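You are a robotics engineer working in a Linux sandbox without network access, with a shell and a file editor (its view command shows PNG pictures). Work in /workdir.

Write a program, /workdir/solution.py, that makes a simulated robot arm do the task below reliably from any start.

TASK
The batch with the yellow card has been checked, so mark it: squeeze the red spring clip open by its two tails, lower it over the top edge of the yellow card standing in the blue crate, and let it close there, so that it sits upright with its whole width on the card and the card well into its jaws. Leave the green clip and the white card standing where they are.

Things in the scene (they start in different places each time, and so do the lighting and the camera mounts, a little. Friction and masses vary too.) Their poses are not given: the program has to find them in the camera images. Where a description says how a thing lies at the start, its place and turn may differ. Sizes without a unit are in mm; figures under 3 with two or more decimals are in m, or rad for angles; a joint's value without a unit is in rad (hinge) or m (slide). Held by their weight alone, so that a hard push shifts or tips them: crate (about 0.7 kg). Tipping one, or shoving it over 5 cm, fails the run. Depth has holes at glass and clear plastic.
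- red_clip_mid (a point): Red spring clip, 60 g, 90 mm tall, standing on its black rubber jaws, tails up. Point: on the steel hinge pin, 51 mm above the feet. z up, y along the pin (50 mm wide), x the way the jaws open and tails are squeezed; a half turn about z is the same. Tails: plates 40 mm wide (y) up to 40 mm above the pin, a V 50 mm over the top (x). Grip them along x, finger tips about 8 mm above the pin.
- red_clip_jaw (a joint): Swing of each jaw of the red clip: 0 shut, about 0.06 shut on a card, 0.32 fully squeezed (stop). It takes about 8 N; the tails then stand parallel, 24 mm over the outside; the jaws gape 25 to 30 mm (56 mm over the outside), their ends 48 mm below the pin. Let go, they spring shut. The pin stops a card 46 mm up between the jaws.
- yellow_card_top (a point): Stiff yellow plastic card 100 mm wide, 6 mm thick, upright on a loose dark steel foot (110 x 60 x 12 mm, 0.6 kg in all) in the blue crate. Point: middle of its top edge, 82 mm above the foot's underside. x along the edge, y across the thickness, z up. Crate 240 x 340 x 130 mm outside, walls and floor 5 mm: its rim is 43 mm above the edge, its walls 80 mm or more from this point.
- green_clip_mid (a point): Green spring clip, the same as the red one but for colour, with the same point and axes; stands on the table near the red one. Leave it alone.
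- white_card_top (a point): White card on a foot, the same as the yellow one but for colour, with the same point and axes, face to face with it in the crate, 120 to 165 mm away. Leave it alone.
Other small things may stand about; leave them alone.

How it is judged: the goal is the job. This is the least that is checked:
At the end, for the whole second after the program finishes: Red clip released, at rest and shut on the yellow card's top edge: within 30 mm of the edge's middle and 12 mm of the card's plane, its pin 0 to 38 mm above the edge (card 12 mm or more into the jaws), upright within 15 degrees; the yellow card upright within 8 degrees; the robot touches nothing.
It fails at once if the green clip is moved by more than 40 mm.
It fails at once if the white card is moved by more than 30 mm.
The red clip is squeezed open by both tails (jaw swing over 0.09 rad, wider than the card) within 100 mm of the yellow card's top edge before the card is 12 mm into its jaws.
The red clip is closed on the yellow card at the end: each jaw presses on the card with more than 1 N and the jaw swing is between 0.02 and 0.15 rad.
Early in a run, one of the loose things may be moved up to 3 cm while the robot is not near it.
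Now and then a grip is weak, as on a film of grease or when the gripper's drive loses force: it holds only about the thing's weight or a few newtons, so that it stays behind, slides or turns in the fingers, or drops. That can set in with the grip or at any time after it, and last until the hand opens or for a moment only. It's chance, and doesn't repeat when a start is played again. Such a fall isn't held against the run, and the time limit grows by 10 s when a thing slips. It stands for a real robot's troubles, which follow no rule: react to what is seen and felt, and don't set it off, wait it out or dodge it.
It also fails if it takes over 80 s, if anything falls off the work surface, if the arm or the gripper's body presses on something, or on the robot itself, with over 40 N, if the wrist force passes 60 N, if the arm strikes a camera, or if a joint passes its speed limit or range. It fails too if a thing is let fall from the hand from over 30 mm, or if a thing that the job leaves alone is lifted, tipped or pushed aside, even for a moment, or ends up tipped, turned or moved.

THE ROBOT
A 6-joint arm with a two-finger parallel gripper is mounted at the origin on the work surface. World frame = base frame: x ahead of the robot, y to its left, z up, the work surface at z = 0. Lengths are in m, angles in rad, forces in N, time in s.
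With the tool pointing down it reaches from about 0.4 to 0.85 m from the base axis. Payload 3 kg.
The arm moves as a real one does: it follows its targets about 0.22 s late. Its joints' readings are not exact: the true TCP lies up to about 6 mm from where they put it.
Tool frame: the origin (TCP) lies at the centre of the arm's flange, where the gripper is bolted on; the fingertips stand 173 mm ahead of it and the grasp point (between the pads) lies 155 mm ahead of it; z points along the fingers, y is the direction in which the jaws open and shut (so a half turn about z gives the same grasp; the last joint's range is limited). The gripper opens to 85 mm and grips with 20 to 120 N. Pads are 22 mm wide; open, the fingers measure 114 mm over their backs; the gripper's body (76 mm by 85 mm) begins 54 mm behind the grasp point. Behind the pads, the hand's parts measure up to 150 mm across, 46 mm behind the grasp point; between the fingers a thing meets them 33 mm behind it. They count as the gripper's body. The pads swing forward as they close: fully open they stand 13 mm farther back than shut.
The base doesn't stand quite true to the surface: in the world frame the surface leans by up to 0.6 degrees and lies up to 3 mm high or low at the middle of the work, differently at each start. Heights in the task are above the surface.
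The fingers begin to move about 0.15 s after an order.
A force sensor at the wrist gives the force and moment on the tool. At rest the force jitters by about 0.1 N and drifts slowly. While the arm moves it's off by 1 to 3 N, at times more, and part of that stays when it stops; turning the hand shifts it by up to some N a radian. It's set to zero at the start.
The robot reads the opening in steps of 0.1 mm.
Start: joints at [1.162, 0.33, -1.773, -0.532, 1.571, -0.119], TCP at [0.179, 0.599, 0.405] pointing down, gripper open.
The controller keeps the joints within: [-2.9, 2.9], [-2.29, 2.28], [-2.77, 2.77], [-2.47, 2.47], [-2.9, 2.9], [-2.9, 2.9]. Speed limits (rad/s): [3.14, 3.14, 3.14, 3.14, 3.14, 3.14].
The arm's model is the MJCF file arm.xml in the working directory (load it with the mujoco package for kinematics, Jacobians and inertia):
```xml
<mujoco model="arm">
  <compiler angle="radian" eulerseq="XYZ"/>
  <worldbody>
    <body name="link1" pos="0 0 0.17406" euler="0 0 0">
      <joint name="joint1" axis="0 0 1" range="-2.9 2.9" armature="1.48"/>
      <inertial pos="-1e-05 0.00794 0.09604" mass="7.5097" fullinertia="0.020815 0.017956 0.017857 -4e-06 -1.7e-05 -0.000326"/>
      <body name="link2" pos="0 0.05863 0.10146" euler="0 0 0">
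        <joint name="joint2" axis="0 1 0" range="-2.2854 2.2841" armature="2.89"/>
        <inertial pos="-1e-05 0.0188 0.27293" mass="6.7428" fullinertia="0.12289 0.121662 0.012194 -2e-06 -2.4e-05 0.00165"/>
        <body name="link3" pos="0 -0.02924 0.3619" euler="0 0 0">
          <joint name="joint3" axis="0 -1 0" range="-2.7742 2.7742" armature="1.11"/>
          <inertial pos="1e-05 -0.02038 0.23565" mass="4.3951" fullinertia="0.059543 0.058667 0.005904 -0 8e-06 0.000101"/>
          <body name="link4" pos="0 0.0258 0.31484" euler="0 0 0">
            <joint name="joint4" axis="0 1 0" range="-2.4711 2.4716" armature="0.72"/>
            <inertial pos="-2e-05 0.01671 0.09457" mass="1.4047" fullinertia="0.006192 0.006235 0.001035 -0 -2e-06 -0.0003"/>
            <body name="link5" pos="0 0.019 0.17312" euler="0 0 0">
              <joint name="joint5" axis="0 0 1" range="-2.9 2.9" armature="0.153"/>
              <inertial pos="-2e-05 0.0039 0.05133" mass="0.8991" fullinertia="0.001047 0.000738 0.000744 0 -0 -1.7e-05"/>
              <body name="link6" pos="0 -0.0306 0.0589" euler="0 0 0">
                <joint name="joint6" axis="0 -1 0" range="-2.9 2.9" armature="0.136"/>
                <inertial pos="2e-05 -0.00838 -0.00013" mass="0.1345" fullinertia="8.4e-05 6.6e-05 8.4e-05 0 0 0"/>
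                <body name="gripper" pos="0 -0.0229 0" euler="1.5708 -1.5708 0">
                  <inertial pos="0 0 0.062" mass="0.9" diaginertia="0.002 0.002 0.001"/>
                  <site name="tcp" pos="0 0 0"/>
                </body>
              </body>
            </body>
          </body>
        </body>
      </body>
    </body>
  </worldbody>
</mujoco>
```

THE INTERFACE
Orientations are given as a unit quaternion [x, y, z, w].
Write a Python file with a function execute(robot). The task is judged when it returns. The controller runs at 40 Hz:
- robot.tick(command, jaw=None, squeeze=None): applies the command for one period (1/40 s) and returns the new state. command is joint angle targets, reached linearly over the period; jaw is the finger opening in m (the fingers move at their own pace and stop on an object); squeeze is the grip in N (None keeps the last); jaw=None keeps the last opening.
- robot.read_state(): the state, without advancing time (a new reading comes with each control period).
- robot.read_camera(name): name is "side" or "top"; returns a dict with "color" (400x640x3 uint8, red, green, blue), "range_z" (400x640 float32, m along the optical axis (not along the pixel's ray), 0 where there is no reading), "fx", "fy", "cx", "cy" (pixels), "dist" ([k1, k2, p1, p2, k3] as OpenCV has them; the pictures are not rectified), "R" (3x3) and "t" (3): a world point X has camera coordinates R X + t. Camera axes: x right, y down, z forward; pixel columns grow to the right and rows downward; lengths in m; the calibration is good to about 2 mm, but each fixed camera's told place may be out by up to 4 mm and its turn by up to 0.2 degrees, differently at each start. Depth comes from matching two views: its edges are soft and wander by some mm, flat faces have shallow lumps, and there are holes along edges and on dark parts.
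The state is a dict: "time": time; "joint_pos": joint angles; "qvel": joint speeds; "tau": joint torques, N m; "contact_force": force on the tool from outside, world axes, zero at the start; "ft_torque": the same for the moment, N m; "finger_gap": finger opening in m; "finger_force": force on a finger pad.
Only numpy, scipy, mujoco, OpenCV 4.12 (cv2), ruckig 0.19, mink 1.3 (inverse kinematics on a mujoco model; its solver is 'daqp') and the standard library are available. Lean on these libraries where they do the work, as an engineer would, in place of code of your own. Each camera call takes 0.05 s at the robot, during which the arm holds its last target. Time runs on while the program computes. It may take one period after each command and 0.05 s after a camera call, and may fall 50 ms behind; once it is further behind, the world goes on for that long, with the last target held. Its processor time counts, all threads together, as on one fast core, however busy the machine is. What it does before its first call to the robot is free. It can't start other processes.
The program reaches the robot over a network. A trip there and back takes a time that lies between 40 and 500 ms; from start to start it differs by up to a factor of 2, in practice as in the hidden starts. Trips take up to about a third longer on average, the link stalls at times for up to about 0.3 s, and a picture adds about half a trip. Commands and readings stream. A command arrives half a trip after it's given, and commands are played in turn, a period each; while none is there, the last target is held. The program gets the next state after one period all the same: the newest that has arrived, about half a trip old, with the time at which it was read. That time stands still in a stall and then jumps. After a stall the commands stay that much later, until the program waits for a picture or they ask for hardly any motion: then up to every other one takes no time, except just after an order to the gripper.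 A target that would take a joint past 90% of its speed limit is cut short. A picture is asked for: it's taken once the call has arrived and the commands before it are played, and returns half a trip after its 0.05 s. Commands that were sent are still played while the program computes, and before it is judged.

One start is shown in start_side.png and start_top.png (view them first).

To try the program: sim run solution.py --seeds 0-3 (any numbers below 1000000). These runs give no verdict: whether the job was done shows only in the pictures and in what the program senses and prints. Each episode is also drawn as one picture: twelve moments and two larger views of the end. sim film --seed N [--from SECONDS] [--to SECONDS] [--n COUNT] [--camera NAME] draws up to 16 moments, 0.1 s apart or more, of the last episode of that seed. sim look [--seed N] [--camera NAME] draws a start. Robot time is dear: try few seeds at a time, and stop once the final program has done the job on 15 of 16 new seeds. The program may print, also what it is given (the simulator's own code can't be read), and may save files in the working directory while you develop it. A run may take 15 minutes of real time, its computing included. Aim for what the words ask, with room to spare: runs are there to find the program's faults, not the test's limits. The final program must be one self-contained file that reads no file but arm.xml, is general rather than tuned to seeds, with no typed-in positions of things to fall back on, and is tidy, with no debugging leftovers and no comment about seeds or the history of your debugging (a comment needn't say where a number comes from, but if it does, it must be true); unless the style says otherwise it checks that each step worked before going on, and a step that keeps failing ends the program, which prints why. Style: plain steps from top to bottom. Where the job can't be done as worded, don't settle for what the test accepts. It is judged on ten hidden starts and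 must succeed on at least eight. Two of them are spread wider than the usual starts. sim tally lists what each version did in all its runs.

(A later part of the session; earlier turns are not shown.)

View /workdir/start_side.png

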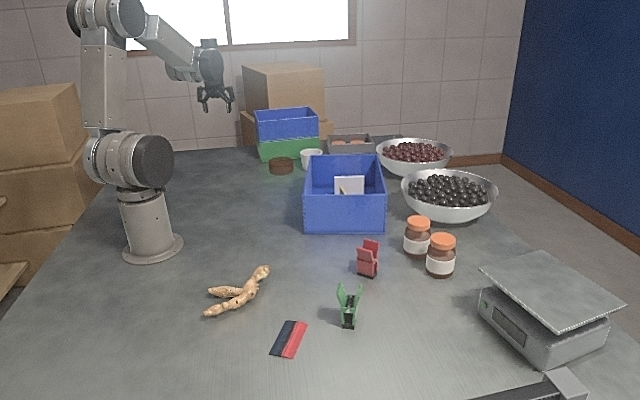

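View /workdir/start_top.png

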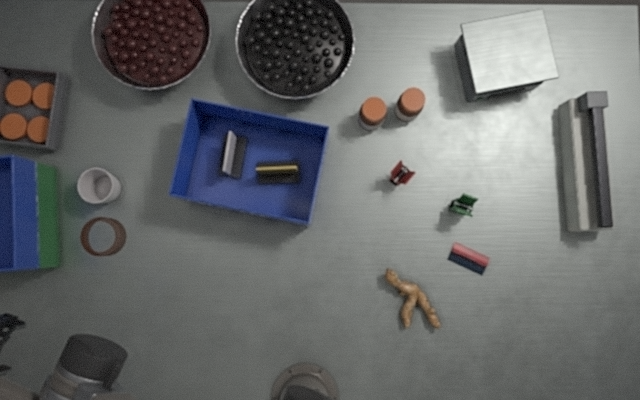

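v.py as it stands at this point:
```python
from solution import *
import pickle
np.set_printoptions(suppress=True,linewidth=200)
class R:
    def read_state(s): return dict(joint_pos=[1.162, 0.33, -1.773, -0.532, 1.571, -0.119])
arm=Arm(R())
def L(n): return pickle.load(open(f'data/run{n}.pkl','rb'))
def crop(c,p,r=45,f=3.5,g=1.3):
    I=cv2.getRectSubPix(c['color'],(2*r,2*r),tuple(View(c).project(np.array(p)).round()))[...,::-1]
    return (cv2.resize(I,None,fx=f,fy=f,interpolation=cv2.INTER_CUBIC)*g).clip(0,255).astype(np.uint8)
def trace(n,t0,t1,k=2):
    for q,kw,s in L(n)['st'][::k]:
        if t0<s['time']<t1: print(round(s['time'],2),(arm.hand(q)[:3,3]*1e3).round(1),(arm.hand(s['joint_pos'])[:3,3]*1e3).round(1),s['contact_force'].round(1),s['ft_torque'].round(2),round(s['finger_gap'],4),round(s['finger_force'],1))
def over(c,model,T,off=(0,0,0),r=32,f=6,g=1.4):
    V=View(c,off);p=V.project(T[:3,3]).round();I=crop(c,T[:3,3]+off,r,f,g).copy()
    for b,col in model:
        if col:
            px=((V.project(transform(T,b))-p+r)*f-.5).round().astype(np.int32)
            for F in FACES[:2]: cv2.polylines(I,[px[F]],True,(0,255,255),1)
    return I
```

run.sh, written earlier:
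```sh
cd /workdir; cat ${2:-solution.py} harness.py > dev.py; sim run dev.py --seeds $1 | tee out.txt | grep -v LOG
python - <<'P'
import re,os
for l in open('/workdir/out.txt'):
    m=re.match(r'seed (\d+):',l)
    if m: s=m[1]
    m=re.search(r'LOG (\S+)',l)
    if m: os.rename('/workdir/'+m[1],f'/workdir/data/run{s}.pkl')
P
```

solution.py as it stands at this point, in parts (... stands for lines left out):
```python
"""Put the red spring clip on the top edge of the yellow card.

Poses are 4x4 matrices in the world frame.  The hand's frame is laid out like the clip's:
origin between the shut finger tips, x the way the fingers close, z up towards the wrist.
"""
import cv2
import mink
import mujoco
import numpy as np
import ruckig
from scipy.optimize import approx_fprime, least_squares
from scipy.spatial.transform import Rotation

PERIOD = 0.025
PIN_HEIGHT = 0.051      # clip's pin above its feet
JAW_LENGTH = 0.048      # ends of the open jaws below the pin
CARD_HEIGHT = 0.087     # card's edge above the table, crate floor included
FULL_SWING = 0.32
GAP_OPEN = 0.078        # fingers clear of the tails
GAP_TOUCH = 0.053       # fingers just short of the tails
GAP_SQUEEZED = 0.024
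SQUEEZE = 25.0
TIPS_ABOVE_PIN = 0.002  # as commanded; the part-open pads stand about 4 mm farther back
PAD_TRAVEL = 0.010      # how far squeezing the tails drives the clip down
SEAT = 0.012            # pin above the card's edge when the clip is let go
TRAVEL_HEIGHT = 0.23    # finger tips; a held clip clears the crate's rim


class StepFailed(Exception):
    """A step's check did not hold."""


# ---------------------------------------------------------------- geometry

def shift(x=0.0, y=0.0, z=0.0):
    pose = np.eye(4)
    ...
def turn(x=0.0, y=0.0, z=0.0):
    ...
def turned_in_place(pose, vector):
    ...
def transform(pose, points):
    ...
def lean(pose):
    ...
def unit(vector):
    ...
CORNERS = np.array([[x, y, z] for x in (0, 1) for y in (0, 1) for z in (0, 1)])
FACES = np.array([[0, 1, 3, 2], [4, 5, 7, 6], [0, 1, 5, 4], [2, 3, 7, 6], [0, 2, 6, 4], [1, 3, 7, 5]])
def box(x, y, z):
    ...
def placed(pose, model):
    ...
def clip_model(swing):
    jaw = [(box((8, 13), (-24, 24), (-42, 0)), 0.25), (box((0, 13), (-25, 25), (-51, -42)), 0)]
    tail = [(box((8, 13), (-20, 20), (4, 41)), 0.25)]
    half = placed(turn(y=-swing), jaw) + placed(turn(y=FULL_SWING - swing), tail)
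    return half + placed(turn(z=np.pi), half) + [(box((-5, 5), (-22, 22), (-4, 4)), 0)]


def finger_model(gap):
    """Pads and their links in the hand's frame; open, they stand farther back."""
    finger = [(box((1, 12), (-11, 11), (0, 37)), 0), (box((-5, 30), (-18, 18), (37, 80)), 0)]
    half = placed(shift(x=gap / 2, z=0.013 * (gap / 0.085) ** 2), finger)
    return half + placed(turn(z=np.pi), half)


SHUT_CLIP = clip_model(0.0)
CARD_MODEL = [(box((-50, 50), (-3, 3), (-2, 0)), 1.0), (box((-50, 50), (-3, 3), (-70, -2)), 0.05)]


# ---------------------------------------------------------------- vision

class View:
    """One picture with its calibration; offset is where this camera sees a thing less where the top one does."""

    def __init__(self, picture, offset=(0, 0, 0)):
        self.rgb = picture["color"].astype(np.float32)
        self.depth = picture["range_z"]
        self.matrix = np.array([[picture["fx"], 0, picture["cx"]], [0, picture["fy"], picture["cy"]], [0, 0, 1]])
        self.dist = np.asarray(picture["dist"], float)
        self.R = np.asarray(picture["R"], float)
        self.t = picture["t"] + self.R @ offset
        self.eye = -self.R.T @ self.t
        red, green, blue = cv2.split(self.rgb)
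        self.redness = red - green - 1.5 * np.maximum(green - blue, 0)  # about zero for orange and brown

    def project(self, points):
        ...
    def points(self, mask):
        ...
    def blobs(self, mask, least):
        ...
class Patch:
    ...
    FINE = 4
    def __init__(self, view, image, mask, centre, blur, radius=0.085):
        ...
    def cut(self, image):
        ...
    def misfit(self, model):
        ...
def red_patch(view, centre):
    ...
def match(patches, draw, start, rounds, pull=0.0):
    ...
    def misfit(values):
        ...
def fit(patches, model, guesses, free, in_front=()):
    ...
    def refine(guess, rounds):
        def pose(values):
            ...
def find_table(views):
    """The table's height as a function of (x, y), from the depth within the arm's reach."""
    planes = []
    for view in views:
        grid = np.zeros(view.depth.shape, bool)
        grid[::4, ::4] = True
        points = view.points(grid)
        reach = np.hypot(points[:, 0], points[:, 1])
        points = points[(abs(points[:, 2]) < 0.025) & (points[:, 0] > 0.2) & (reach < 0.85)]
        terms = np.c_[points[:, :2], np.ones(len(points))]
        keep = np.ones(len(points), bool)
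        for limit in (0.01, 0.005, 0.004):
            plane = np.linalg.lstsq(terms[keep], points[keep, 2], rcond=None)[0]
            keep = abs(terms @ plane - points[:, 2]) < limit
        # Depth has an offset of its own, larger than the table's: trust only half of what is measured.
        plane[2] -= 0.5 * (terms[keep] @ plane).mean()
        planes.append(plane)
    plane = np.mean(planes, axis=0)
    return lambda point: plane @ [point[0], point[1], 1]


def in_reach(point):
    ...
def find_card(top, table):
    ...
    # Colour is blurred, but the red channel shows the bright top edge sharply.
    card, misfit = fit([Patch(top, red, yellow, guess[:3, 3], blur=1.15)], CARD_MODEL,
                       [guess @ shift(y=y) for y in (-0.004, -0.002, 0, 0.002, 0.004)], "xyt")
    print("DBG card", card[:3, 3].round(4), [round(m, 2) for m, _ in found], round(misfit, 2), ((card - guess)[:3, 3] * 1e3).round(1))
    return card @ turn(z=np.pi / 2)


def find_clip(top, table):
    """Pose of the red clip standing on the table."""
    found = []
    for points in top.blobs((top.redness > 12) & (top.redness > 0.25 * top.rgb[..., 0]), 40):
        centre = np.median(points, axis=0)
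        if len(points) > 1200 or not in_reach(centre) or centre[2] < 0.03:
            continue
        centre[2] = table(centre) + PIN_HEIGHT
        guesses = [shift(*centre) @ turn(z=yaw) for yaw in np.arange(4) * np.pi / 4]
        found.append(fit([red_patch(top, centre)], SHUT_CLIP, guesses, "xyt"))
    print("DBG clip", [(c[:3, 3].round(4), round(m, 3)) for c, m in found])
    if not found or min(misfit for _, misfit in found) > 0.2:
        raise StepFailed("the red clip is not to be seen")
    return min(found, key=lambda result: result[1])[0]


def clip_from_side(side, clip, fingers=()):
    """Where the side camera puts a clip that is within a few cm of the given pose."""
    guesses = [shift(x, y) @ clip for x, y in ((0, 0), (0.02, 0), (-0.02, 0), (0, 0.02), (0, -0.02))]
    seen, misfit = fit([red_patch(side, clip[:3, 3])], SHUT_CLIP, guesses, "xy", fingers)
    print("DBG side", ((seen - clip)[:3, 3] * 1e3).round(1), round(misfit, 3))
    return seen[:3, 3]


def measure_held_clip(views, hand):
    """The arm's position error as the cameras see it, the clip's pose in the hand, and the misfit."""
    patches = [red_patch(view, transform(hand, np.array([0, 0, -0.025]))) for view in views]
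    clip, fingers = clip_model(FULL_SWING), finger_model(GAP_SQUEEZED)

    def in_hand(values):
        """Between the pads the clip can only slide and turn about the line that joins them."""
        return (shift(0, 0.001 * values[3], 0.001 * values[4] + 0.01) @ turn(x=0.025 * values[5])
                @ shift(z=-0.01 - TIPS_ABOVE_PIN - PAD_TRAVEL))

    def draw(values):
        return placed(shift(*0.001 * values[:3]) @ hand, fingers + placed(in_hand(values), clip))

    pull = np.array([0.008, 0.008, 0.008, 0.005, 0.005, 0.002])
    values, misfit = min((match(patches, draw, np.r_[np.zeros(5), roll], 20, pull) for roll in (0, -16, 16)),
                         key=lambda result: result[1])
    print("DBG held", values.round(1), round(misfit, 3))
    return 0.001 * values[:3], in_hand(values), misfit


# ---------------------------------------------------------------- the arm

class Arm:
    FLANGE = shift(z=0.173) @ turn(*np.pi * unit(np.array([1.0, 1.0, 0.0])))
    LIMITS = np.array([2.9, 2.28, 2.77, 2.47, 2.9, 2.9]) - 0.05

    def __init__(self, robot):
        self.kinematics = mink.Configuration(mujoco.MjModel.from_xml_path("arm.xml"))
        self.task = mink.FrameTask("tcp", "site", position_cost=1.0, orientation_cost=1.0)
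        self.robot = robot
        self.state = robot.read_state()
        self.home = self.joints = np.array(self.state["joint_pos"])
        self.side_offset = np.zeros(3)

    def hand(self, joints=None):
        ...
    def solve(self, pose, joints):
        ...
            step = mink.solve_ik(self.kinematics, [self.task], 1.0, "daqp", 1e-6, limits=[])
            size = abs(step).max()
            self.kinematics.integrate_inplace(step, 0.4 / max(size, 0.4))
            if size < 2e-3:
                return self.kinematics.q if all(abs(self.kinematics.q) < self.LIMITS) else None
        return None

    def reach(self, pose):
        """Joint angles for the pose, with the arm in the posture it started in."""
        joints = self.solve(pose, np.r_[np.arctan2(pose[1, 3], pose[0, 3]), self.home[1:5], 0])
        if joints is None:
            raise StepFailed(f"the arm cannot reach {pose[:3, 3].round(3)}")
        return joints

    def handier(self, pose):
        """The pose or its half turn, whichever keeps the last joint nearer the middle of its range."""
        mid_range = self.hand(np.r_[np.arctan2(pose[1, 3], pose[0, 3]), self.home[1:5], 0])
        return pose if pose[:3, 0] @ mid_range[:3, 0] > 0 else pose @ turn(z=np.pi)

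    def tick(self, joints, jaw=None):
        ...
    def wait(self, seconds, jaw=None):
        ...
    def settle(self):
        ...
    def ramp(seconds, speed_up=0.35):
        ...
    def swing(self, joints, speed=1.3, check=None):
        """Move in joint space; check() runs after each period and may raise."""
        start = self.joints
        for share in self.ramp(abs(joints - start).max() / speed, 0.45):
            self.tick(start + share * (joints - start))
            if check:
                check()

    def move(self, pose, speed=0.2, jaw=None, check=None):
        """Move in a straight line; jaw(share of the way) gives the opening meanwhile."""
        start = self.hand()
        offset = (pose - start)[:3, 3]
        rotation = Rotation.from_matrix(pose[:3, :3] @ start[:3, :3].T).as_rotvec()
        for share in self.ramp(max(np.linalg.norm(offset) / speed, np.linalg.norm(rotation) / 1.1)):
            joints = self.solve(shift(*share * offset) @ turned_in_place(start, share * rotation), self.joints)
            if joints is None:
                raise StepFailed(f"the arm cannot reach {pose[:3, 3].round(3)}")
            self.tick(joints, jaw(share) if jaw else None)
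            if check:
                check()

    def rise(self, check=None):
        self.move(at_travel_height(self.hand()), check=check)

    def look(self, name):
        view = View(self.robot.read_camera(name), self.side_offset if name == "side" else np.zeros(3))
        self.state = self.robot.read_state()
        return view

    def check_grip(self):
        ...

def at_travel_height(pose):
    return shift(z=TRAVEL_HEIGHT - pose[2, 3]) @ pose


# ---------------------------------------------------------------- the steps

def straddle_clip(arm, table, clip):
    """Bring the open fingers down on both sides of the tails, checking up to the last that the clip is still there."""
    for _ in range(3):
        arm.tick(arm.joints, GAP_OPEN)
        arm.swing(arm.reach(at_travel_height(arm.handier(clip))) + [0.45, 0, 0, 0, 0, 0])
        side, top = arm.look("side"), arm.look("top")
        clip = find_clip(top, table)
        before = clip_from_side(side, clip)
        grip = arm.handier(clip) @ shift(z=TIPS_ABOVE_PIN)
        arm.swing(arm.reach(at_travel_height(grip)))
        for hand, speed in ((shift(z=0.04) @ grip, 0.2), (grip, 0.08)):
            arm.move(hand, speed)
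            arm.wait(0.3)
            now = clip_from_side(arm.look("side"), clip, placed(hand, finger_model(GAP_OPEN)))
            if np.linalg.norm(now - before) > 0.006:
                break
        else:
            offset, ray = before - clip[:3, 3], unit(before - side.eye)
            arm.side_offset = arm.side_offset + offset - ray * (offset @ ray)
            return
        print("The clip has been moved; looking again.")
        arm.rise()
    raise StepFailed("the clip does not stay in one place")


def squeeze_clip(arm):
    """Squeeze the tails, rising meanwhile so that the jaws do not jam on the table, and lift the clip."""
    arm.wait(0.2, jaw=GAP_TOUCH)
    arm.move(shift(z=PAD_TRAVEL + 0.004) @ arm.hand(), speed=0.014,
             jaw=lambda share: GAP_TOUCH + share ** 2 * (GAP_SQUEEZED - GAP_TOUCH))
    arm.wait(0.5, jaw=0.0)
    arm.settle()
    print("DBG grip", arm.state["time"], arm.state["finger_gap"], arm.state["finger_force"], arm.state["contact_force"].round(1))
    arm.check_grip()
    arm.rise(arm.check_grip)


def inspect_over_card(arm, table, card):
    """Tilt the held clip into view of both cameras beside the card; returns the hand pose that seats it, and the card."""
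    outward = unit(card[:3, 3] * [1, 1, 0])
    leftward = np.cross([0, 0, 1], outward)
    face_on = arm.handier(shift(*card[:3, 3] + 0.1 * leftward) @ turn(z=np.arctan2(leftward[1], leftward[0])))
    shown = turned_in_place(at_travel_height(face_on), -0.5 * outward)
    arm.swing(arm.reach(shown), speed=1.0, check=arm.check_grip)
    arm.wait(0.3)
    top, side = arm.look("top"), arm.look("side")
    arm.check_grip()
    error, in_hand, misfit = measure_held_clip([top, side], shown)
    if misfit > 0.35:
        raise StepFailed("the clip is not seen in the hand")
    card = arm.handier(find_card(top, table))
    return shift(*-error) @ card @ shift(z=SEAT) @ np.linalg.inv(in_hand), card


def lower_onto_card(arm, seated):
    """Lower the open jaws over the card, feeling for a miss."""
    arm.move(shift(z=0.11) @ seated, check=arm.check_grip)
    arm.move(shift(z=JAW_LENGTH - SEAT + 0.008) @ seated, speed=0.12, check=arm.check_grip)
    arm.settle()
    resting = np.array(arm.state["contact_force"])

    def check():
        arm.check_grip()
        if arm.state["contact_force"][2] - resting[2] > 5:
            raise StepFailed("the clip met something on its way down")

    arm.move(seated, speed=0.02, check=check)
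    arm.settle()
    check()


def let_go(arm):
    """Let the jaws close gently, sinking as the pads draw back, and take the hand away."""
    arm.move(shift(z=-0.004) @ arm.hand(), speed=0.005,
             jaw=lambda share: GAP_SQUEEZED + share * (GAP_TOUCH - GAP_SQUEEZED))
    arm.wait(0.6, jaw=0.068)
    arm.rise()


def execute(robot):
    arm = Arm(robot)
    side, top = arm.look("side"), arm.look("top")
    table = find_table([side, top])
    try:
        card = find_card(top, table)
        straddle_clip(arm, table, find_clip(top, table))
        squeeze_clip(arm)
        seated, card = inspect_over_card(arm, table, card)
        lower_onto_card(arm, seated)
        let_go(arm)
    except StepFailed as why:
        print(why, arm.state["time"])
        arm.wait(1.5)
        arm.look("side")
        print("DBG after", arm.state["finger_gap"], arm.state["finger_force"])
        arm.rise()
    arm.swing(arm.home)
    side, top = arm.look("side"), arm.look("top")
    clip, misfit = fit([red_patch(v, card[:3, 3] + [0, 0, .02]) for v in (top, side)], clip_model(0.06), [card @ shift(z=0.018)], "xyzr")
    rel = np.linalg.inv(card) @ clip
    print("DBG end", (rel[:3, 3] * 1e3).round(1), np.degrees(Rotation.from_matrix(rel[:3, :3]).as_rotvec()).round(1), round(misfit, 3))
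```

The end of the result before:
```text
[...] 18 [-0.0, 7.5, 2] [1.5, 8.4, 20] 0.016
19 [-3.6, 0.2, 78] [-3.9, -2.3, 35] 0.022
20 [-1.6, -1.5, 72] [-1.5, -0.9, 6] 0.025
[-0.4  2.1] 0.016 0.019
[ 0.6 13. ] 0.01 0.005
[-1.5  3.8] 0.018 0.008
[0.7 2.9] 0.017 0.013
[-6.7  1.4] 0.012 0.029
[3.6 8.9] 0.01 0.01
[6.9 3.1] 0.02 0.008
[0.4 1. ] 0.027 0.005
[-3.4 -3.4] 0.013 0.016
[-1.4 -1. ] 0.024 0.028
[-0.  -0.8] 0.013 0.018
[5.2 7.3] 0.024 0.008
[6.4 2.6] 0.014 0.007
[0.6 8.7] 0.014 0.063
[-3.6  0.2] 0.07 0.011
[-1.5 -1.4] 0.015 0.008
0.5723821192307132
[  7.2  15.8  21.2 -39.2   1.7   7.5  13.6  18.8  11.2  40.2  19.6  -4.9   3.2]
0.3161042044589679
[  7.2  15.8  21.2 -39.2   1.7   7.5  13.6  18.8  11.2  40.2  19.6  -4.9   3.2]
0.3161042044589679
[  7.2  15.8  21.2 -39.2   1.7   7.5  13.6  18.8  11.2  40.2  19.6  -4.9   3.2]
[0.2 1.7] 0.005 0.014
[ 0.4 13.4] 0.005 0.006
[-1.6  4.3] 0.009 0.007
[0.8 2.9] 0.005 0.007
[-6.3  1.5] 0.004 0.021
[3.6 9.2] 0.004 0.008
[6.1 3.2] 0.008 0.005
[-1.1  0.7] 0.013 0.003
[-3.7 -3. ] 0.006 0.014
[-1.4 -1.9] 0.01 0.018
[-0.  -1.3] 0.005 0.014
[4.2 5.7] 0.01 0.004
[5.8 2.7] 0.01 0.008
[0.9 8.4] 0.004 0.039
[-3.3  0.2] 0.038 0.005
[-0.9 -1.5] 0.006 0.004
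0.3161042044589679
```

```bash
cd /workdir; python - <<'E'
s=open('solution.py').read()
def between(a,b,new):
    global s
    i=s.index(a);j=s.index(b,i) if b else len(s); s=s[:i]+new+s[j:]
def rep(a,b):
    global s
    assert a in s,a; s=s.replace(a,b)
rep("SQUEEZE = 25.0","SQUEEZE = 20.0")
rep("SEAT = 0.012 ","SEAT = 0.013 ")
rep("clears the crate's rim\n","clears the crate's rim\nDROP = 0.008            # a clip that is stood on the table is let go this far above it\nTRIES = 4\nLAST_START = 55.0       # s; a try begun later would not end in time\n")
between("    jaw = [(box","    half = placed(turn(y=-swing)","""    jaw = [(box((7, 15.5), (-21.5, 21.5), (-39.5, 1.5)), 0.25), (box((0, 13), (-25, 25), (-51, -39.5)), 0),
           (box((0, 7), (18, 21), (-5, 3)), 0.25), (box((0, 7), (-21, -18), (-5, 3)), 0.25)]
    tail = [(box((7.5, 13.5), (-19, 19), (10, 40.5)), 0.25)]
""")
rep("box((-5, 5), (-22, 22), (-4, 4))","box((-4, 4), (-19, 19), (-4, 4))")
rep("SHUT_CLIP = clip_model(0.0)\n","""SHUT_CLIP = clip_model(0.0)
# How the clip can rest on a level floor: standing, on its side, and on a jaw and a tail.
STANDING = shift(z=PIN_HEIGHT)
LYING = [shift(z=0.025) @ turn(x=np.pi / 2), shift(z=0.02) @ turn(y=np.radians(82))]
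""")
between("def find_clip(","def clip_from_side",'''def find_clip(side, top, table, card):
    """Pose of the red clip, wherever it is: standing, fallen over, or on the yellow card."""
    found = []
    for points in top.blobs((top.redness > 10) & (top.redness > 0.15 * top.rgb[..., 0]), 40):
        centre = points.mean(axis=0)
        height = np.percentile(points[:, 2], 90) - table(centre)
        if len(points) > 1200 or not in_reach(centre) or height < 0.025:
            continue
        patch = red_patch(top, centre)
        if height > 0.105:
            if np.linalg.norm((centre - card[:3, 3])[:2]) < 0.07:
                along = (centre - card[:3, 3]) @ card[:3, 1]
                guesses = [card @ shift(y=along, z=z) for z in (0.015, 0.035)]
                found.append(fit([patch, red_patch(side, centre)], clip_model(0.06), guesses, "xyzr"))
            continue
        if height > 0.06:
            floor, rests, yaws = 0.0, [STANDING], np.arange(4) * np.pi / 4
        else:
            floor, rests, yaws = max(height - 0.045, 0), LYING, np.arange(8) * np.pi / 4
        guesses = [shift(*centre[:2], table(centre) + floor) @ turn(z=yaw) for yaw in yaws]
        for rest in rests:
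            pose, misfit = fit([patch], placed(rest, SHUT_CLIP), guesses, "xyt")
            found.append((pose @ rest, misfit))
    print("DBG clip", [(c[:3, 3].round(4), round(np.degrees(lean(c))), round(m, 3)) for c, m in found])
    if not found or min(misfit for _, misfit in found) > 0.2:
        raise StepFailed("the red clip is not to be seen")
    return min(found, key=lambda result: result[1])[0]


def find_obstacles(views, table, clip):
    """Points on everything that stands on the table, except the red clip."""
    clouds = []
    for view in views:
        grid = np.zeros(view.depth.shape, bool)
        grid[::2, ::2] = True
        clouds.append(view.points(grid))
    points = np.vstack(clouds)
    height, reach = points[:, 2] - table(points.T), np.hypot(points[:, 0], points[:, 1])
    on_clip = (abs(transform(np.linalg.inv(clip), points) - [0, 0, -0.005]) < [0.035, 0.035, 0.055]).all(axis=1)
    return points[(height > 0.026) & (height < 0.2) & (reach > 0.25) & (reach < 1.05) & ~on_clip]


''')
rep("return lambda point: plane @ [point[0], point[1], 1]","return lambda point: plane[0] * point[0] + plane[1] * point[1] + plane[2]")
rep("""        self.side_offset = np.zeros(3)
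""","""        self.side_offset = np.zeros(3)
        self.in_hand = GOOD_GRIP
""")
rep("CARD_MODEL = [","GOOD_GRIP = shift(z=-TIPS_ABOVE_PIN - PAD_TRAVEL)  # the squeezed clip in the hand's frame\nCARD_MODEL = [")
rep("""        return (shift(0, 0.001 * values[3], 0.001 * values[4] + 0.01) @ turn(x=0.025 * values[5])
                @ shift(z=-0.01 - TIPS_ABOVE_PIN - PAD_TRAVEL))
""","""        slide = shift(0, 0.001 * values[3], 0.001 * values[4])
        return slide @ shift(z=0.01) @ turn(x=0.025 * values[5]) @ shift(z=-0.01) @ GOOD_GRIP
""")
between("    def reach(self","    def handier",'''    def posture(self, pose):
        """Joint angles for the pose with the arm bent as it was at the start, or None."""
        return self.solve(pose, np.r_[np.arctan2(pose[1, 3], pose[0, 3]), self.home[1:5], 0])

    def reach(self, pose):
        joints = self.posture(pose)
        if joints is None:
            raise StepFailed(f"the arm cannot reach {pose[:3, 3].round(3)}")
        return joints

    def is_clear(self, joints, obstacles, table):
        """Whether the open hand and the wrist can come straight down to these joint angles."""
        hand = self.hand(joints)
        bend, wrist = (self.kinematics.data.body(name).xpos for name in ("link4", "link6"))
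        centres = np.vstack([transform(hand, self.BALLS[:, :3]), np.linspace(bend, wrist, 6)])
        radii = np.r_[self.BALLS[:, 3], 0.09, np.full(5, 0.055)]
        if (centres[:, 2] - radii < table(centres.T))[2:].any():
            return False
        apart = centres[:, None] - obstacles
        apart[..., 2] = np.maximum(apart[..., 2], 0)
        return ((apart ** 2).sum(axis=2) > radii[:, None] ** 2).all()

''')
rep("""2.9, 2.9]) - 0.05
""","""2.9, 2.9]) - 0.05
    # Balls (x, y, z, radius) that cover the open hand: two each for pads, fingers and links, then the body.
    BALLS = np.array([[46, 0, 22, 16], [-46, 0, 22, 16], [48, 0, 46, 19], [-48, 0, 46, 19], [52, 0, 80, 28],
                      [-52, 0, 80, 28], [0, 0, 108, 47], [0, 0, 150, 47], [0, 0, 195, 47], [0, 0, 240, 47]]) / 1000
""")
rep("""    def look(self, name):""",'''    def open_gently(self, sink=0.0):
        """Let the tails spread slowly, then open clear of them."""
        start = self.state["finger_gap"]
        self.move(shift(z=-sink) @ self.hand(), seconds=0.8,
                  jaw=lambda share: start + share * (max(GAP_TOUCH, start) - start))
        self.wait(0.6, jaw=GAP_CLEAR)

    def look(self, name):''')
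rep("GAP_OPEN = 0.078        # fingers clear of the tails\n","GAP_OPEN = 0.078        # fingers coming down over the tails\nGAP_CLEAR = 0.068       # fingers leaving the tails\n")
rep("def move(self, pose, speed=0.2, jaw=None, check=None):","def move(self, pose, speed=0.2, seconds=0.0, jaw=None, check=None):")
rep("np.linalg.norm(rotation) / 1.1))","np.linalg.norm(rotation) / 1.1, seconds))")
between("def straddle_clip","def squeeze_clip",'''def straddle_clip(arm, table, card, clip):
    """Bring the open fingers down beside the tails, checking to the last that the clip stays put; returns its pose."""
    for _ in range(3):
        arm.tick(arm.joints, GAP_OPEN)
        arm.swing(arm.reach(at_travel_height(arm.handier(clip))) + [0.45, 0, 0, 0, 0, 0])
        side, top = arm.look("side"), arm.look("top")
        clip = arm.handier(find_clip(side, top, table, card))
        if has_fallen(clip):
            raise StepFailed("the clip has fallen over")
        before = clip_from_side(side, clip)
        grip = clip @ shift(z=TIPS_ABOVE_PIN)
        arm.swing(arm.reach(at_travel_height(grip)))
        for hand, speed in ((grip @ shift(z=0.04), 0.2), (grip, 0.08)):
            arm.move(hand, speed)
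            arm.wait(0.3)
            now = clip_from_side(arm.look("side"), clip, placed(hand, finger_model(GAP_OPEN)))
            if np.linalg.norm(now - before) > 0.007:
                break
        else:
            if not arm.side_offset.any():
                arm.side_offset = disagreement(before - clip[:3, 3], unit(before - side.eye))
            return clip
        print("The clip has been moved; looking again.")
        arm.rise()
    raise StepFailed("the clip does not stay in one place")


''')
rep("def measure_held_clip",'''def disagreement(offset, ray):
    """The part of an offset that a camera can see along this ray, held to what its mounting could cause."""
    across = offset - ray * (offset @ ray)
    return across * 0.008 / max(np.linalg.norm(across), 0.008)


def measure_held_clip''')
rep("""    arm.wait(0.2, jaw=GAP_TOUCH)
    arm.move(shift(z=PAD_TRAVEL + 0.004) @ arm.hand(), speed=0.014,""","""    arm.in_hand = GOOD_GRIP
    arm.wait(0.2, jaw=GAP_TOUCH)
    arm.move(arm.hand() @ shift(z=PAD_TRAVEL + 0.004), seconds=1.0,""")
between("    if misfit > 0.35:","def lower_onto_card",'''    if misfit > 0.35:
        raise StepFailed("the clip is not seen in the hand")
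    arm.in_hand = in_hand
    if lean(in_hand) > np.radians(25) or np.linalg.norm((in_hand - GOOD_GRIP)[:3, 3]) > 0.022:
        raise StepFailed("the clip has slid or turned too far in the fingers")
    card = arm.handier(find_card(top, table))
    return shift(*-error) @ card @ shift(z=SEAT) @ np.linalg.inv(in_hand), card


''')
between("def lower_onto_card",None,'''def lower_onto_card(arm, seated):
    """Lower the open jaws over the card, feeling for a miss."""
    arm.move(shift(z=0.11) @ seated, check=arm.check_grip)
    arm.move(shift(z=JAW_LENGTH - SEAT + 0.008) @ seated, speed=0.12, check=arm.check_grip)
    arm.settle()
    resting = arm.state["contact_force"][2]

    def check():
        arm.check_grip()
        if arm.state["contact_force"][2] - resting > 4:
            raise StepFailed("the clip met something on its way down")

    try:
        arm.move(seated, speed=0.02, check=check)
        arm.settle()
    except StepFailed as why:
        left = arm.hand(arm.state["joint_pos"])[2, 3] - seated[2, 3]
        if left > 0.018:
            raise
        print(f"Stopping {left * 1000:.0f} mm early, with the card already in the jaws: {why}.")
        arm.move(shift(z=left + 0.002) @ seated)


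def let_go(arm):
    """Let the jaws close on the card, sinking as the pads draw back, and take the hand away."""
    arm.open_gently(sink=0.004)
    arm.rise()


def free_hand(arm, place):
    """After a failed step: stand the clip back in its place if it is still held, and leave the hand open and high."""
    arm.rise()
    arm.settle()
    if place is not None and 0.015 < arm.state["finger_gap"] < GAP_TOUCH:
        hand = shift(z=DROP) @ place @ np.linalg.inv(arm.in_hand)
        arm.swing(arm.reach(at_travel_height(hand)), speed=1.0)
        arm.move(shift(z=0.03) @ hand)
        arm.move(hand, speed=0.04)
        arm.settle()
        arm.open_gently()
        arm.rise()
    arm.tick(arm.joints, GAP_OPEN)


def plan_standing_up(arm, table, obstacles, clip, place):
    """Two hand poses, leaning opposite ways: one grips the fallen clip, the other stands it in its place."""
    quarter = max(range(4), key=lambda k: (clip @ turn(z=k * np.pi / 2))[2, 1])
    clip = clip @ turn(z=quarter * np.pi / 2)  # y points up, x across the clip

    def path_to(hand):
        """Joint angles high above the pose if the hand can come down from there, else None."""
        low = arm.posture(hand)
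        if low is None or not arm.is_clear(low, obstacles, table):
            return None
        return arm.solve(at_travel_height(hand), low)

    for slant, half_turn in itertools.product(np.radians([45, 60, 75, 90]), (0, np.pi)):
        # On its side the clip is pinched by both tails, on its face by the edges of the upper one.
        tips = shift(0, -0.005, 0.006) if quarter % 2 else shift(0, -0.01, 0.028 - 0.018 * np.cos(slant))
        hold = tips @ turn(x=-slant) @ turn(z=half_turn)
        over_grip = path_to(clip @ hold)
        if over_grip is None:
            continue
        options = []
        for yaw in np.arange(16) * np.pi / 8:
            stand = shift(z=DROP) @ place @ turn(z=yaw) @ hold
            over_stand = path_to(stand)
            if over_stand is not None:
                options.append((abs(over_stand - over_grip).max(), over_stand, stand))
        for _, over_stand, stand in sorted(options, key=lambda option: option[0]):
            if all(arm.hand(joints)[2, 3] > TRAVEL_HEIGHT - 0.025 and arm.is_clear(joints, obstacles, table)
                   for joints in np.linspace(over_grip, over_stand, 8)):
                print("DBG plan", quarter, np.degrees(slant), over_grip.round(2), over_stand.round(2))
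                return over_grip, clip @ hold, over_stand, stand
    raise StepFailed("there is no room to pick up the fallen clip")


def stand_clip_up(arm, table, obstacles, clip, place):
    """Pick up the fallen clip, turn it upright and stand it in its place."""
    over_grip, grip, over_stand, stand = plan_standing_up(arm, table, obstacles, clip, place)

    def check():
        if arm.state["finger_gap"] < 0.015:
            raise StepFailed("the fallen clip is not in the fingers")

    arm.tick(arm.joints, GAP_OPEN)
    arm.swing(over_grip)
    arm.move(grip)
    arm.settle()
    arm.wait(0.3, jaw=0.056)
    arm.move(shift(z=0.005) @ grip, seconds=0.6, jaw=lambda share: 0.056 * (1 - share ** 2))
    arm.in_hand = np.linalg.inv(stand) @ shift(z=DROP) @ place
    arm.wait(0.3)
    arm.rise(check)
    arm.swing(over_stand, check=check)
    arm.move(stand, check=check)
    arm.settle()
    arm.open_gently()
    arm.wait(0.3, jaw=GAP_OPEN)
    arm.rise()


def has_fallen(clip):
    return lean(clip) > np.radians(45)


def is_seated(clip, card):
    """Whether the clip sits upright on the card, with its whole width on it and the card well into its jaws."""
    across, along, above = transform(np.linalg.inv(card), clip[:3, 3])
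    print("DBG end", np.round([across, along, above], 4) * 1000, round(np.degrees(lean(clip)), 1))
    return abs(across) < 0.009 and abs(along) < 0.022 and 0 < above < 0.032 and lean(clip) < np.radians(11)


def execute(robot):
    arm = Arm(robot)
    side, top = arm.look("side"), arm.look("top")
    table = find_table([side, top])
    card = place = None  # place: where the clip stood on the table

    for tries in range(TRIES + 1):
        try:
            if card is None:
                card = find_card(top, table)
            clip = find_clip(side, top, table, card)
            if is_seated(clip, card):
                print("The red clip sits on the yellow card.")
                return
            if tries == TRIES or arm.state["time"] > LAST_START:
                break
            if place is None:
                place = shift(*clip[:2, 3], table(clip[:3, 3])) @ STANDING
            if has_fallen(clip):
                print("The clip has fallen over; standing it up.")
                stand_clip_up(arm, table, find_obstacles([side, top], table, clip), clip, place)
                clip = place
            clip = straddle_clip(arm, table, card, clip)
            if tries == 0:
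                place = clip
            squeeze_clip(arm)
            seated, card = inspect_over_card(arm, table, card)
            lower_onto_card(arm, seated)
            let_go(arm)
        except StepFailed as why:
            print(f"Try {tries + 1} failed: {why}.")
            free_hand(arm, place)
        arm.swing(arm.home)
        side, top = arm.look("side"), arm.look("top")
    print("Giving up: the clip is not on the card, and no tries or too little time are left.")
''')
rep("import cv2\n","import itertools\n\nimport cv2\n")
open('solution.py','w').write(s)
E
cat > t8.py <<'E'
from v import *
import solution,time
for n in range(5,21):
    P=L(n)['pics']; side,top=View(P[0][1]),View(P[1][1]);tb=find_table([side,top]);print('==',n);card=find_card(top,tb)
    s2,t2=View(P[2][1]),View(P[3][1]);c=find_clip(s2,t2,tb,card);b=clip_from_side(s2,c);o=disagreement(b-c[:3,3],unit(b-s2.eye))
    r,g,bl=cv2.split(top.rgb);pts=t2.points(g-np.maximum(r,bl)>8);pts=pts[(pts[:,1]<0)&(pts[:,2]>.03)&(pts[:,0]>.3)&(pts[:,0]<.72)&(pts[:,1]>-.55)];print('green dist',np.linalg.norm((np.median(pts,0)-c[:3,3])[:2]).round(3))
    if 10<n<20:
        measure_held_clip([View(P[-4][1]),View(P[-3][1],o)],arm.hand(P[-4][3]));card=find_card(View(P[-4][1]),tb)
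    t=time.time();print(is_seated(find_clip(View(P[-2][1],o),View(P[-1][1]),tb,card),card),time.time()-t)
E
OMP_NUM_THREADS=1 python t8.py | sed 's/np.float64//g;s/array//g'
```

```text
== 5
DBG card [0.5087 0.108  0.0898] [(0.06)] 0.02 [4.  1.3 0. ]
DBG clip [(([ 0.8171, -0.3134,  0.0503]), 0, (0.152)), (([ 0.4974, -0.4332,  0.049 ]), 0, (0.007))]
DBG side [-0.4  0.8  0. ] 0.016
green dist 0.289
DBG clip [(([ 0.8148, -0.3101,  0.0504]), 0, (0.168)), (([ 0.7293, -0.1716,  0.0515]), 0, (0.161)), (([0.504 , 0.1044, 0.1122]), 4, (0.018))]
DBG end [-0.3 -5.9 22.4] 4.3
True 1.2719957828521729
== 6
DBG card [0.587  0.1073 0.0865] [(0.03)] 0.03 [0.7 3.3 0. ]
DBG clip [(([ 0.5353, -0.2194,  0.0507]), 0, (0.004))]
DBG side [ 0.2 12.4  0. ] 0.008
green dist 0.178
DBG clip [(([0.5875, 0.1078, 0.1017]), 9, (0.031))]
DBG end [ 0.4  0.6 15.2] 9.3
True 0.2857539653778076
== 7
DBG card [0.485  0.3227 0.0918] [(0.05)] 0.03 [3.1 2.3 0. ]
DBG clip [(([ 0.5065, -0.2772,  0.0518]), 0, (0.01))]
DBG side [-1.1  4.1  0. ] 0.007
green dist 0.139
DBG clip [(([0.4855, 0.3236, 0.111 ]), 0, (0.019))]
DBG end [-0.9  0.6 19.2] 0.0
True 0.4651322364807129
== 8
DBG card [0.4395 0.139  0.0864] [(0.04)] 0.01 [-0.8  0.1  0. ]
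DBG clip [(([ 0.4228, -0.2873,  0.0516]), 0, (0.007))]
DBG side [0.5 0.6 0. ] 0.005
green dist 0.118
DBG clip [(([0.4393, 0.1364, 0.109 ]), 3, (0.017))]
DBG end [ 2.2  1.3 22.6] 3.3
True 0.4409644603729248
== 9
DBG card [0.5189 0.207  0.0862] [(0.06)] 0.03 [2.8 2.  0. ]
DBG clip [(([ 0.5484, -0.1544,  0.0513]), 0, (0.006))]
DBG side [-6.2  1.9  0. ] 0.04
green dist 0.261
DBG clip [(([0.5147, 0.2058, 0.1077]), 4, (0.021))]
DBG end [-1.4 -4.1 21.4] 4.1
True 0.4133169651031494
== 10
DBG card [0.5559 0.1701 0.0897] [(0.02)] 0.02 [-0.2  2.7  0. ]
DBG clip [(([ 0.4884, -0.2804,  0.0514]), 0, (0.005))]
DBG side [3.5 7.3 0. ] 0.008
green dist 0.13
DBG clip [(([0.5528, 0.1701, 0.1126]), 9, (0.021))]
DBG end [-3.1  0.3 22.9] 8.9
True 0.4482271671295166
== 11
DBG card [0.5605 0.0112 0.0862] [(0.03)] 0.02 [ 4.  -1.9  0. ]
DBG clip [(([ 0.472 , -0.2852,  0.0506]), 0, (0.007))]
DBG side [6.1 2.5 0. ] 0.007
green dist 0.101
DBG held [-7.2  0.4 -0.7  8.1 -2.3  0. ] 0.021
DBG card [0.5597 0.0112 0.0862] [(0.03)] 0.03 [ 3.  -2.1  0. ]
DBG clip [(([0.5584, 0.012 , 0.1052]), 2, (0.017))]
DBG end [-0.4 -1.5 19. ] 1.7
True 0.4042656421661377
== 12
DBG card [0.6309 0.2356 0.0884] [(0.02)] 0.03 [-0.4  5.   0. ]
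DBG clip [(([ 0.4016, -0.1359,  0.0519]), 0, (0.013))]
DBG side [12.  -8.4  0. ] 0.003
green dist 0.299
DBG held [-7.   5.   6.6  4.7 -8.2  2.7] 0.079
DBG card [0.6309 0.2357 0.0885] [(0.02)] 0.03 [-0.4  5.6  0. ]
DBG clip [(([0.6281, 0.235 , 0.1096]), 4, (0.062))]
DBG end [-2.8 -0.  21.1] 4.5
True 0.38605737686157227
== 13
DBG card [0.6196 0.1464 0.0873] [(0.06)] 0.03 [3.3 0.5 0. ]
DBG clip [(([ 0.5178, -0.169 ,  0.0507]), 0, (0.011))]
DBG side [-3.7 -1.7  0. ] 0.018
green dist 0.223
DBG held [ 1.6  0.3 -2.8  5.2  0.6  0.8] 0.017
DBG card [0.6205 0.146  0.0873] [(0.06)] 0.1 [4.  1.1 0. ]
DBG clip [(([0.6197, 0.1487, 0.1023]), 2, (0.017))]
DBG end [-2.7 -0.8 14.9] 2.4
True 0.4370269775390625
== 14
DBG card [0.5607 0.1628 0.0864] [(0.07)] 0.02 [3.3 4.3 0. ]
DBG clip [(([ 0.659 , -0.2922,  0.0528]), 0, (0.028))]
DBG side [-22.8   2.2   0. ] 0.057
green dist 0.165
DBG held [ 0.3  4.7 -2.5  7.9 -0.7  0.3] 0.032
DBG card [0.5609 0.1633 0.0864] [(0.18)] 0.02 [-4.1 -5.6  0. ]
DBG clip [(([0.5625, 0.1643, 0.1037]), 0, (0.021))]
DBG end [ 0.6  1.8 17.3] 0.1
True 0.4063699245452881
== 15
DBG card [0.5071 0.1039 0.0879] [(0.02)] 0.02 [2.2 0.  0. ]
DBG clip [(([ 0.5149, -0.1984,  0.0497]), 0, (0.005))]
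DBG side [ 0.2 -1.6  0. ] 0.018
green dist 0.204
DBG held [-1.   2.2 -5.7  4.2 -2.2 -0.5] 0.034
DBG card [0.5077 0.1038 0.0879] [(0.02)] 0.03 [ 2.5 -0.3  0. ]
DBG clip [(([0.5063, 0.1036, 0.107 ]), 1, (0.014))]
DBG end [-0.4 -1.3 19.1] 0.6
True 0.4090847969055176
== 16
DBG card [0.6406 0.1787 0.086 ] [(0.02)] 0.02 [ 2.4 -0.3  0. ]
DBG clip [(([ 0.7984, -0.3153,  0.053 ]), 0, (0.184)), (([ 0.7806, -0.1987,  0.0524]), 0, (0.137)), (([ 0.4274, -0.1578,  0.0519]), 0, (0.013))]
DBG side [3.6 5.6 0. ] 0.003
green dist 0.255
DBG held [-4.6 -1.4 -4.7  3.4 -1.   1.2] 0.031
DBG card [0.6407 0.1787 0.086 ] [(0.02)] 0.02 [ 2.4 -0.   0. ]
DBG clip [(([ 0.8019, -0.3083,  0.053 ]), 0, (0.159)), (([ 0.7831, -0.1937,  0.0523]), 0, (0.125)), (([0.6425, 0.1798, 0.1032]), 0, (0.026))]
DBG end [-2.   0.8 17.1] 0.2
True 1.409731149673462
== 17
DBG card [0.5503 0.0949 0.0902] [(0.03)] 0.02 [-0.6  3.6  0. ]
DBG clip [(([ 0.7685, -0.2173,  0.0521]), 0, (0.225)), (([ 0.766 , -0.3269,  0.0513]), 0, (0.218)), (([ 0.5381, -0.0782,  0.0529]), 0, (0.012))]
DBG side [6.6 0.9 0. ] 0.007
green dist 0.294
DBG held [-5.5  3.5 -3.   7.2 -1.6  0.5] 0.021
DBG card [0.5501 0.095  0.0902] [(0.06)] 0.03 [-1.9  3.6  0. ]
DBG clip [(([ 0.763 , -0.2232,  0.0521]), 0, (0.225)), (([ 0.7608, -0.3307,  0.0513]), 0, (0.219)), (([0.5466, 0.0982, 0.1065]), 0, (0.016))]
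DBG end [ 3.3 -3.5 16.2] 0.1
True 1.2919304370880127
== 18
DBG card [0.4544 0.1106 0.0877] [(0.03)] 0.06 [-2.4  0.2  0. ]
DBG clip [(([ 0.5418, -0.0707,  0.0521]), 0, (0.005))]
DBG side [0.2 7.6 0. ] 0.056
green dist 0.319
DBG held [ 1.3  3.8 -5.9 -3.7  0.9 -1.9] 0.055
DBG card [0.4541 0.1106 0.0877] [(0.03)] 0.04 [-2.   0.9  0. ]
DBG clip [(([0.4515, 0.1065, 0.1123]), 1, (0.013))]
DBG end [ 4.8  0.6 24.5] 1.5
True 0.4533088207244873
== 19
DBG card [0.5257 0.2127 0.0899] [(0.03)] 0.02 [ 1.9 -0.1  0. ]
DBG clip [(([ 0.8209, -0.3253,  0.0526]), 0, (0.448)), (([ 0.776 , -0.2297,  0.0528]), 0, (0.39)), (([ 0.4184, -0.4402,  0.049 ]), 0, (0.043))]
DBG side [-3.4  0.2  0. ] 0.006
green dist 0.298
DBG held [ 3.8  2.4 -1.  -6.3 -0.6 -0.4] 0.02
DBG card [0.5261 0.2126 0.0899] [(0.03)] 0.03 [ 2.3 -0.   0. ]
DBG clip [(([ 0.8206, -0.3249,  0.0526]), 0, (0.453)), (([ 0.7707, -0.2288,  0.0528]), 0, (0.438)), (([0.5234, 0.2146, 0.1026]), 2, (0.014))]
DBG end [-1.7 -2.9 12.8] 2.5
True 1.2797281742095947
== 20
DBG card [0.4726 0.0691 0.0874] [(0.03)] 0.01 [ 0.6 -1.2  0. ]
DBG clip [(([ 0.3731, -0.2927,  0.0541]), 0, (0.007))]
DBG side [-0.4 -1.3  0. ] 0.003
green dist 0.163
DBG clip [(([ 0.3731, -0.2927,  0.0541]), 0, (0.006))]
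DBG end [372.1 -47.6 -33.3] 0.0
False 0.41930460929870605
```

```bash
cd /workdir; python - <<'E'
from v import *
for n in range(0,21):
    top=View(L(n)['pics'][1][1]);m=(top.redness > 10) & (top.redness > 0.15 * top.rgb[..., 0])
    c,l=cv2.connectedComponents(cv2.dilate(m.astype(np.uint8),np.ones((7,7),np.uint8)));o=[]
    wb=np.median(top.rgb[::8,::8].reshape(-1,3),0)
    for i in range(1,c):
        k=m&(l==i);p=top.points(k)
        if 40<len(p)<1200 and in_reach(p.mean(0)) and np.percentile(p[:,2],90)>.025:
            r,g,b=top.rgb[k].mean(0);R,G,B=top.rgb[k].mean(0)/wb;o.append((len(p),round(p[:,0].mean(),2),round(float((g-b)/(r-g)),2),round(float((G-B)/(R-G)),2)))
    print(n,wb,str(o).replace('np.float64',''))
E
```

```text
0 [90. 90. 94.] [(359, (0.43), -0.02, 0.04)]
1 [114. 115. 118.] [(437, (0.53), -0.01, 0.03)]
2 [107. 106. 107.] [(403, (0.47), 0.01, 0.02)]
3 [104.5 102.  105. ] [(477, (0.5), -0.03, 0.01)]
4 [109. 106. 114.] [(94, (0.82), 0.29, 0.5), (85, (0.78), 0.31, 0.51), (394, (0.48), -0.07, 0.05)]
5 [87. 85. 91.] [(418, (0.81), 0.38, 0.5), (403, (0.72), 0.38, 0.49), (484, (0.5), -0.04, 0.05)]
6 [115. 110. 113.] [(386, (0.54), -0.04, 0.02)]
7 [118. 118. 120.] [(406, (0.5), -0.01, 0.02)]
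8 [100. 100. 102.] [(380, (0.41), -0.02, 0.01)]
9 [101. 103. 104.] [(357, (0.53), 0.0, 0.02)]
10 [107. 106. 113.] [(382, (0.49), -0.05, 0.07)]
11 [120. 119. 121.] [(378, (0.47), 0.01, 0.04)]
12 [100. 102. 103.] [(341, (0.41), -0.0, 0.01)]
13 [106. 108. 108.] [(334, (0.52), 0.0, 0.0)]
14 [108. 106. 112.] [(389, (0.64), -0.03, 0.05)]
15 [103. 103. 106.] [(212, (0.51), -0.03, 0.06)]
16 [76. 78. 79.] [(151, (0.79), 0.42, 0.4), (190, (0.77), 0.41, 0.4), (352, (0.43), -0.0, 0.01)]
17 [93. 92. 96.] [(360, (0.75), 0.38, 0.44), (393, (0.75), 0.38, 0.44), (465, (0.54), -0.07, -0.0)]
18 [112. 113. 117.] [(345, (0.54), -0.03, 0.02)]
19 [96. 96. 97.] [(89, (0.81), 0.41, 0.42), (81, (0.76), 0.41, 0.42), (316, (0.42), 0.01, 0.02)]
20 [106. 105. 110.] [(230, (0.38), -0.11, 0.06)]
```

```bash
cd /workdir; python - <<'E'
s=open('solution.py').read()
def rep(a,b):
    global s
    assert a in s,a; s=s.replace(a,b)
rep("""# about zero for orange and brown
""","""# about zero for orange and brown
        self.is_red = (self.redness > np.maximum(10, 0.15 * red)) & (green - blue < 0.2 * (red - green))
""")
rep("top.blobs((top.redness > 10) & (top.redness > 0.15 * top.rgb[..., 0]), 40)","top.blobs(top.is_red, 50)")
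open('solution.py','w').write(s)
E
OMP_NUM_THREADS=1 python t8.py | sed 's/np.float64//g;s/array//g' | grep -e "DBG clip" -e False | cut -c1-150
cat > drop.py <<'E'

DROP_AT = %s
_tick = Arm.tick
def _t2(self, joints, jaw=None):
    d = self.__dict__
    if 0.02 < self.state['finger_gap'] < 0.0245 or d.get('n', 0) > 0: d['n'] = d.get('n', 0) + 1
    if DROP_AT <= d.get('n', 0) < DROP_AT + 12: jaw = 0.06
    if d.get('n', 0) == DROP_AT + 12: jaw = 0.0; print('INJECTED', self.state['time'])
    _tick(self, joints, jaw)
Arm.tick = _t2
E
(cat solution.py; printf "$(cat drop.py)\n" 25) > d1.py; bash run.sh 30-31 d1.py| sed 's/np.float64//g;s/array//g'
```

```text
DBG clip [(([ 0.4974, -0.4332,  0.049 ]), 0, (0.007))]
DBG clip [(([0.504 , 0.1048, 0.1119]), 4, (0.018))]
DBG clip [(([ 0.5353, -0.2194,  0.0507]), 0, (0.004))]
DBG clip [(([0.5875, 0.1077, 0.1021]), 9, (0.031))]
DBG clip [(([ 0.5065, -0.2772,  0.0518]), 0, (0.01))]
DBG clip [(([0.4857, 0.3237, 0.1111]), 1, (0.019))]
DBG clip [(([ 0.4228, -0.2873,  0.0516]), 0, (0.007))]
DBG clip [(([0.4395, 0.1363, 0.1094]), 2, (0.017))]
DBG clip [(([ 0.5484, -0.1544,  0.0513]), 0, (0.006))]
DBG clip [(([0.5151, 0.2061, 0.1067]), 5, (0.021))]
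DBG clip [(([ 0.4884, -0.2804,  0.0514]), 0, (0.005))]
DBG clip [(([0.5528, 0.1702, 0.1125]), 9, (0.021))]
DBG clip [(([ 0.472 , -0.2852,  0.0506]), 0, (0.007))]
DBG clip [(([0.5583, 0.0122, 0.1048]), 2, (0.017))]
DBG clip [(([ 0.4016, -0.1359,  0.0519]), 0, (0.013))]
DBG clip [(([0.6281, 0.2349, 0.1105]), 4, (0.063))]
DBG clip [(([ 0.5178, -0.169 ,  0.0507]), 0, (0.011))]
DBG clip [(([0.6198, 0.1491, 0.1022]), 2, (0.017))]
DBG clip [(([ 0.659 , -0.2922,  0.0528]), 0, (0.028))]
DBG clip [(([0.563 , 0.1654, 0.1016]), 1, (0.021))]
DBG clip [(([ 0.5149, -0.1984,  0.0497]), 0, (0.005))]
DBG clip [(([0.506 , 0.103 , 0.1071]), 2, (0.013))]
DBG clip [(([ 0.4274, -0.1578,  0.0519]), 0, (0.013))]
DBG clip [(([0.6424, 0.1798, 0.103 ]), 1, (0.026))]
DBG clip [(([ 0.5381, -0.0782,  0.0529]), 0, (0.012))]
DBG clip [(([0.5464, 0.098 , 0.1067]), 0, (0.016))]
DBG clip [(([ 0.5418, -0.0707,  0.0521]), 0, (0.005))]
DBG clip [(([0.4516, 0.1074, 0.1124]), 0, (0.013))]
DBG clip [(([ 0.4184, -0.4402,  0.049 ]), 0, (0.043))]
DBG clip [(([0.5234, 0.2145, 0.1029]), 3, (0.014))]
DBG clip [(([ 0.3731, -0.2927,  0.0541]), 0, (0.007))]
DBG clip [(([ 0.3731, -0.2927,  0.0541]), 0, (0.006))]
False 0.4218318462371826
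seed 30: ran (40.28 s, 5.87 s of it while the program computed)
  peaks (forces smoothed over 0.04 s; joint_speed as a share of its limit): {'wrist_N': 1.91, 'joint_speed': 0.41}
  printed:
    DBG card [0.4964 0.0394 0.0846] [(0.04)] 0.02 [3.3 2.7 0. ]
    DBG clip [(([ 0.4677, -0.3966,  0.0508]), 0, (0.028))]
    DBG end [ 313.9 -304.   -33.9] 0.0
    DBG clip [(([ 0.4676, -0.3966,  0.0507]), 0, (0.028))]
    DBG side [5.2 6.9 0. ] 0.038
    DBG side [22.2 17.5  0. ] 0.032
    The clip has been moved; looking again.
    DBG clip [(([ 0.4844, -0.3851,  0.0508]), 0, (0.025))]
    DBG side [5.2 5.8 0. ] 0.031
    DBG side [5.2 6.  0. ] 0.026
    DBG side [5.2 5.8 0. ] 0.028
    DBG grip 19.9417 0.025199 10.491152056201827 [ 0.2 -0.3 -0.6]
    INJECTED 20.925
    Try 1 failed: the tails are not squeezed: the fingers stand 30 mm apart.
    DBG clip [(([ 0.4009, -0.381 ,  0.0242]), 90, (0.18)), (([ 0.4021, -0.3802,  0.0192]), 82, (0.041))]
    DBG end [ 258.9 -343.4  -65.4] 82.0
    The clip has fallen over; standing it up.
    Try 2 failed: there is no room to pick up the fallen clip.
    DBG clip [(([ 0.407 , -0.3803,  0.0242]), 90, (0.174)), (([ 0.4021, -0.3801,  0.0192]), 82, (0.032))]
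    DBG end [ 258.8 -343.3  -65.4] 82.0
    The clip has fallen over; standing it up.
    Try 3 failed: there is no room to pick up the fallen clip.
    DBG clip [(([ 0.401 , -0.3804,  0.0242]), 90, (0.178)), (([ 0.402 , -0.3799,  0.0192]), 82, (0.039))]
    DBG end [ 258.7 -343.3  -65.4] 82.0
    The clip has fallen over; standing it up.
    Try 4 failed: there is no room to pick up the fallen clip.
    DBG clip [(([ 0.4074, -0.3802,  0.0242]), 90, (0.168)), (([ 0.4024, -0.3799,  0.0192]), 82, (0.028))]
    DBG end [ 258.9 -342.9  -65.4] 82.0
    Giving up: the clip is not on the card, and no tries or too little time are left.
seed 31: ran (43.88 s, 4.97 s of it while the program computed)
  peaks (forces smoothed over 0.04 s; joint_speed as a share of its limit): {'wrist_N': 2.49, 'joint_speed': 0.41}
  printed:
    DBG card [0.5283 0.2022 0.0884] [(0.02)] 0.02 [-0.7  2.5  0. ]
    DBG clip [(([ 0.5266, -0.1323,  0.0512]), 0, (0.008))]
    DBG end [-128.  -309.   -37.2] 0.0
    DBG clip [(([ 0.5111, -0.125 ,  0.0511]), 0, (0.008))]
    DBG side [ 8.2 -5.6  0. ] 0.006
    DBG side [-7.6  2.   0. ] 0.017
    The clip has been moved; looking again.
    DBG clip [(([ 0.5111, -0.1251,  0.0511]), 0, (0.009))]
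    DBG side [-7.6  1.5  0. ] 0.004
    DBG side [-7.9  1.8  0. ] 0.01
    DBG side [-8.1  2.4  0. ] 0.128
    DBG grip 21.7583 0.024746999999999998 10.917155295610428 [-0.4 -0.5 -0.8]
    INJECTED 22.7
    Try 1 failed: the tails are not squeezed: the fingers stand 39 mm apart.
    DBG clip [(([ 0.4223, -0.0666,  0.0242]), 90, (0.328)), (([ 0.4183, -0.0676,  0.0192]), 82, (0.006))]
    DBG end [-203.8 -208.2  -69.2] 82.0
    The clip has fallen over; standing it up.
    Try 2 failed: there is no room to pick up the fallen clip.
    DBG clip [(([ 0.4232, -0.0661,  0.0242]), 90, (0.33)), (([ 0.4183, -0.0675,  0.0192]), 82, (0.006))]
    DBG end [-203.8 -208.2  -69.2] 82.0
    The clip has fallen over; standing it up.
    Try 3 failed: there is no room to pick up the fallen clip.
    DBG clip [(([ 0.4232, -0.0662,  0.0242]), 90, (0.331)), (([ 0.4184, -0.0675,  0.0192]), 82, (0.006))]
    DBG end [-203.7 -208.2  -69.2] 82.0
    The clip has fallen over; standing it up.
    Try 4 failed: there is no room to pick up the fallen clip.
    DBG clip [(([ 0.4225, -0.0662,  0.0242]), 90, (0.328)), (([ 0.4183, -0.0675,  0.0192]), 82, (0.006))]
    DBG end [-203.8 -208.2  -69.2] 82.0
    Giving up: the clip is not on the card, and no tries or too little time are left.
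seed 30 drawn, picture: /workdir/pics/film_34_30.png
seed 31 drawn, picture: /workdir/pics/film_34_31.png
2 run
```

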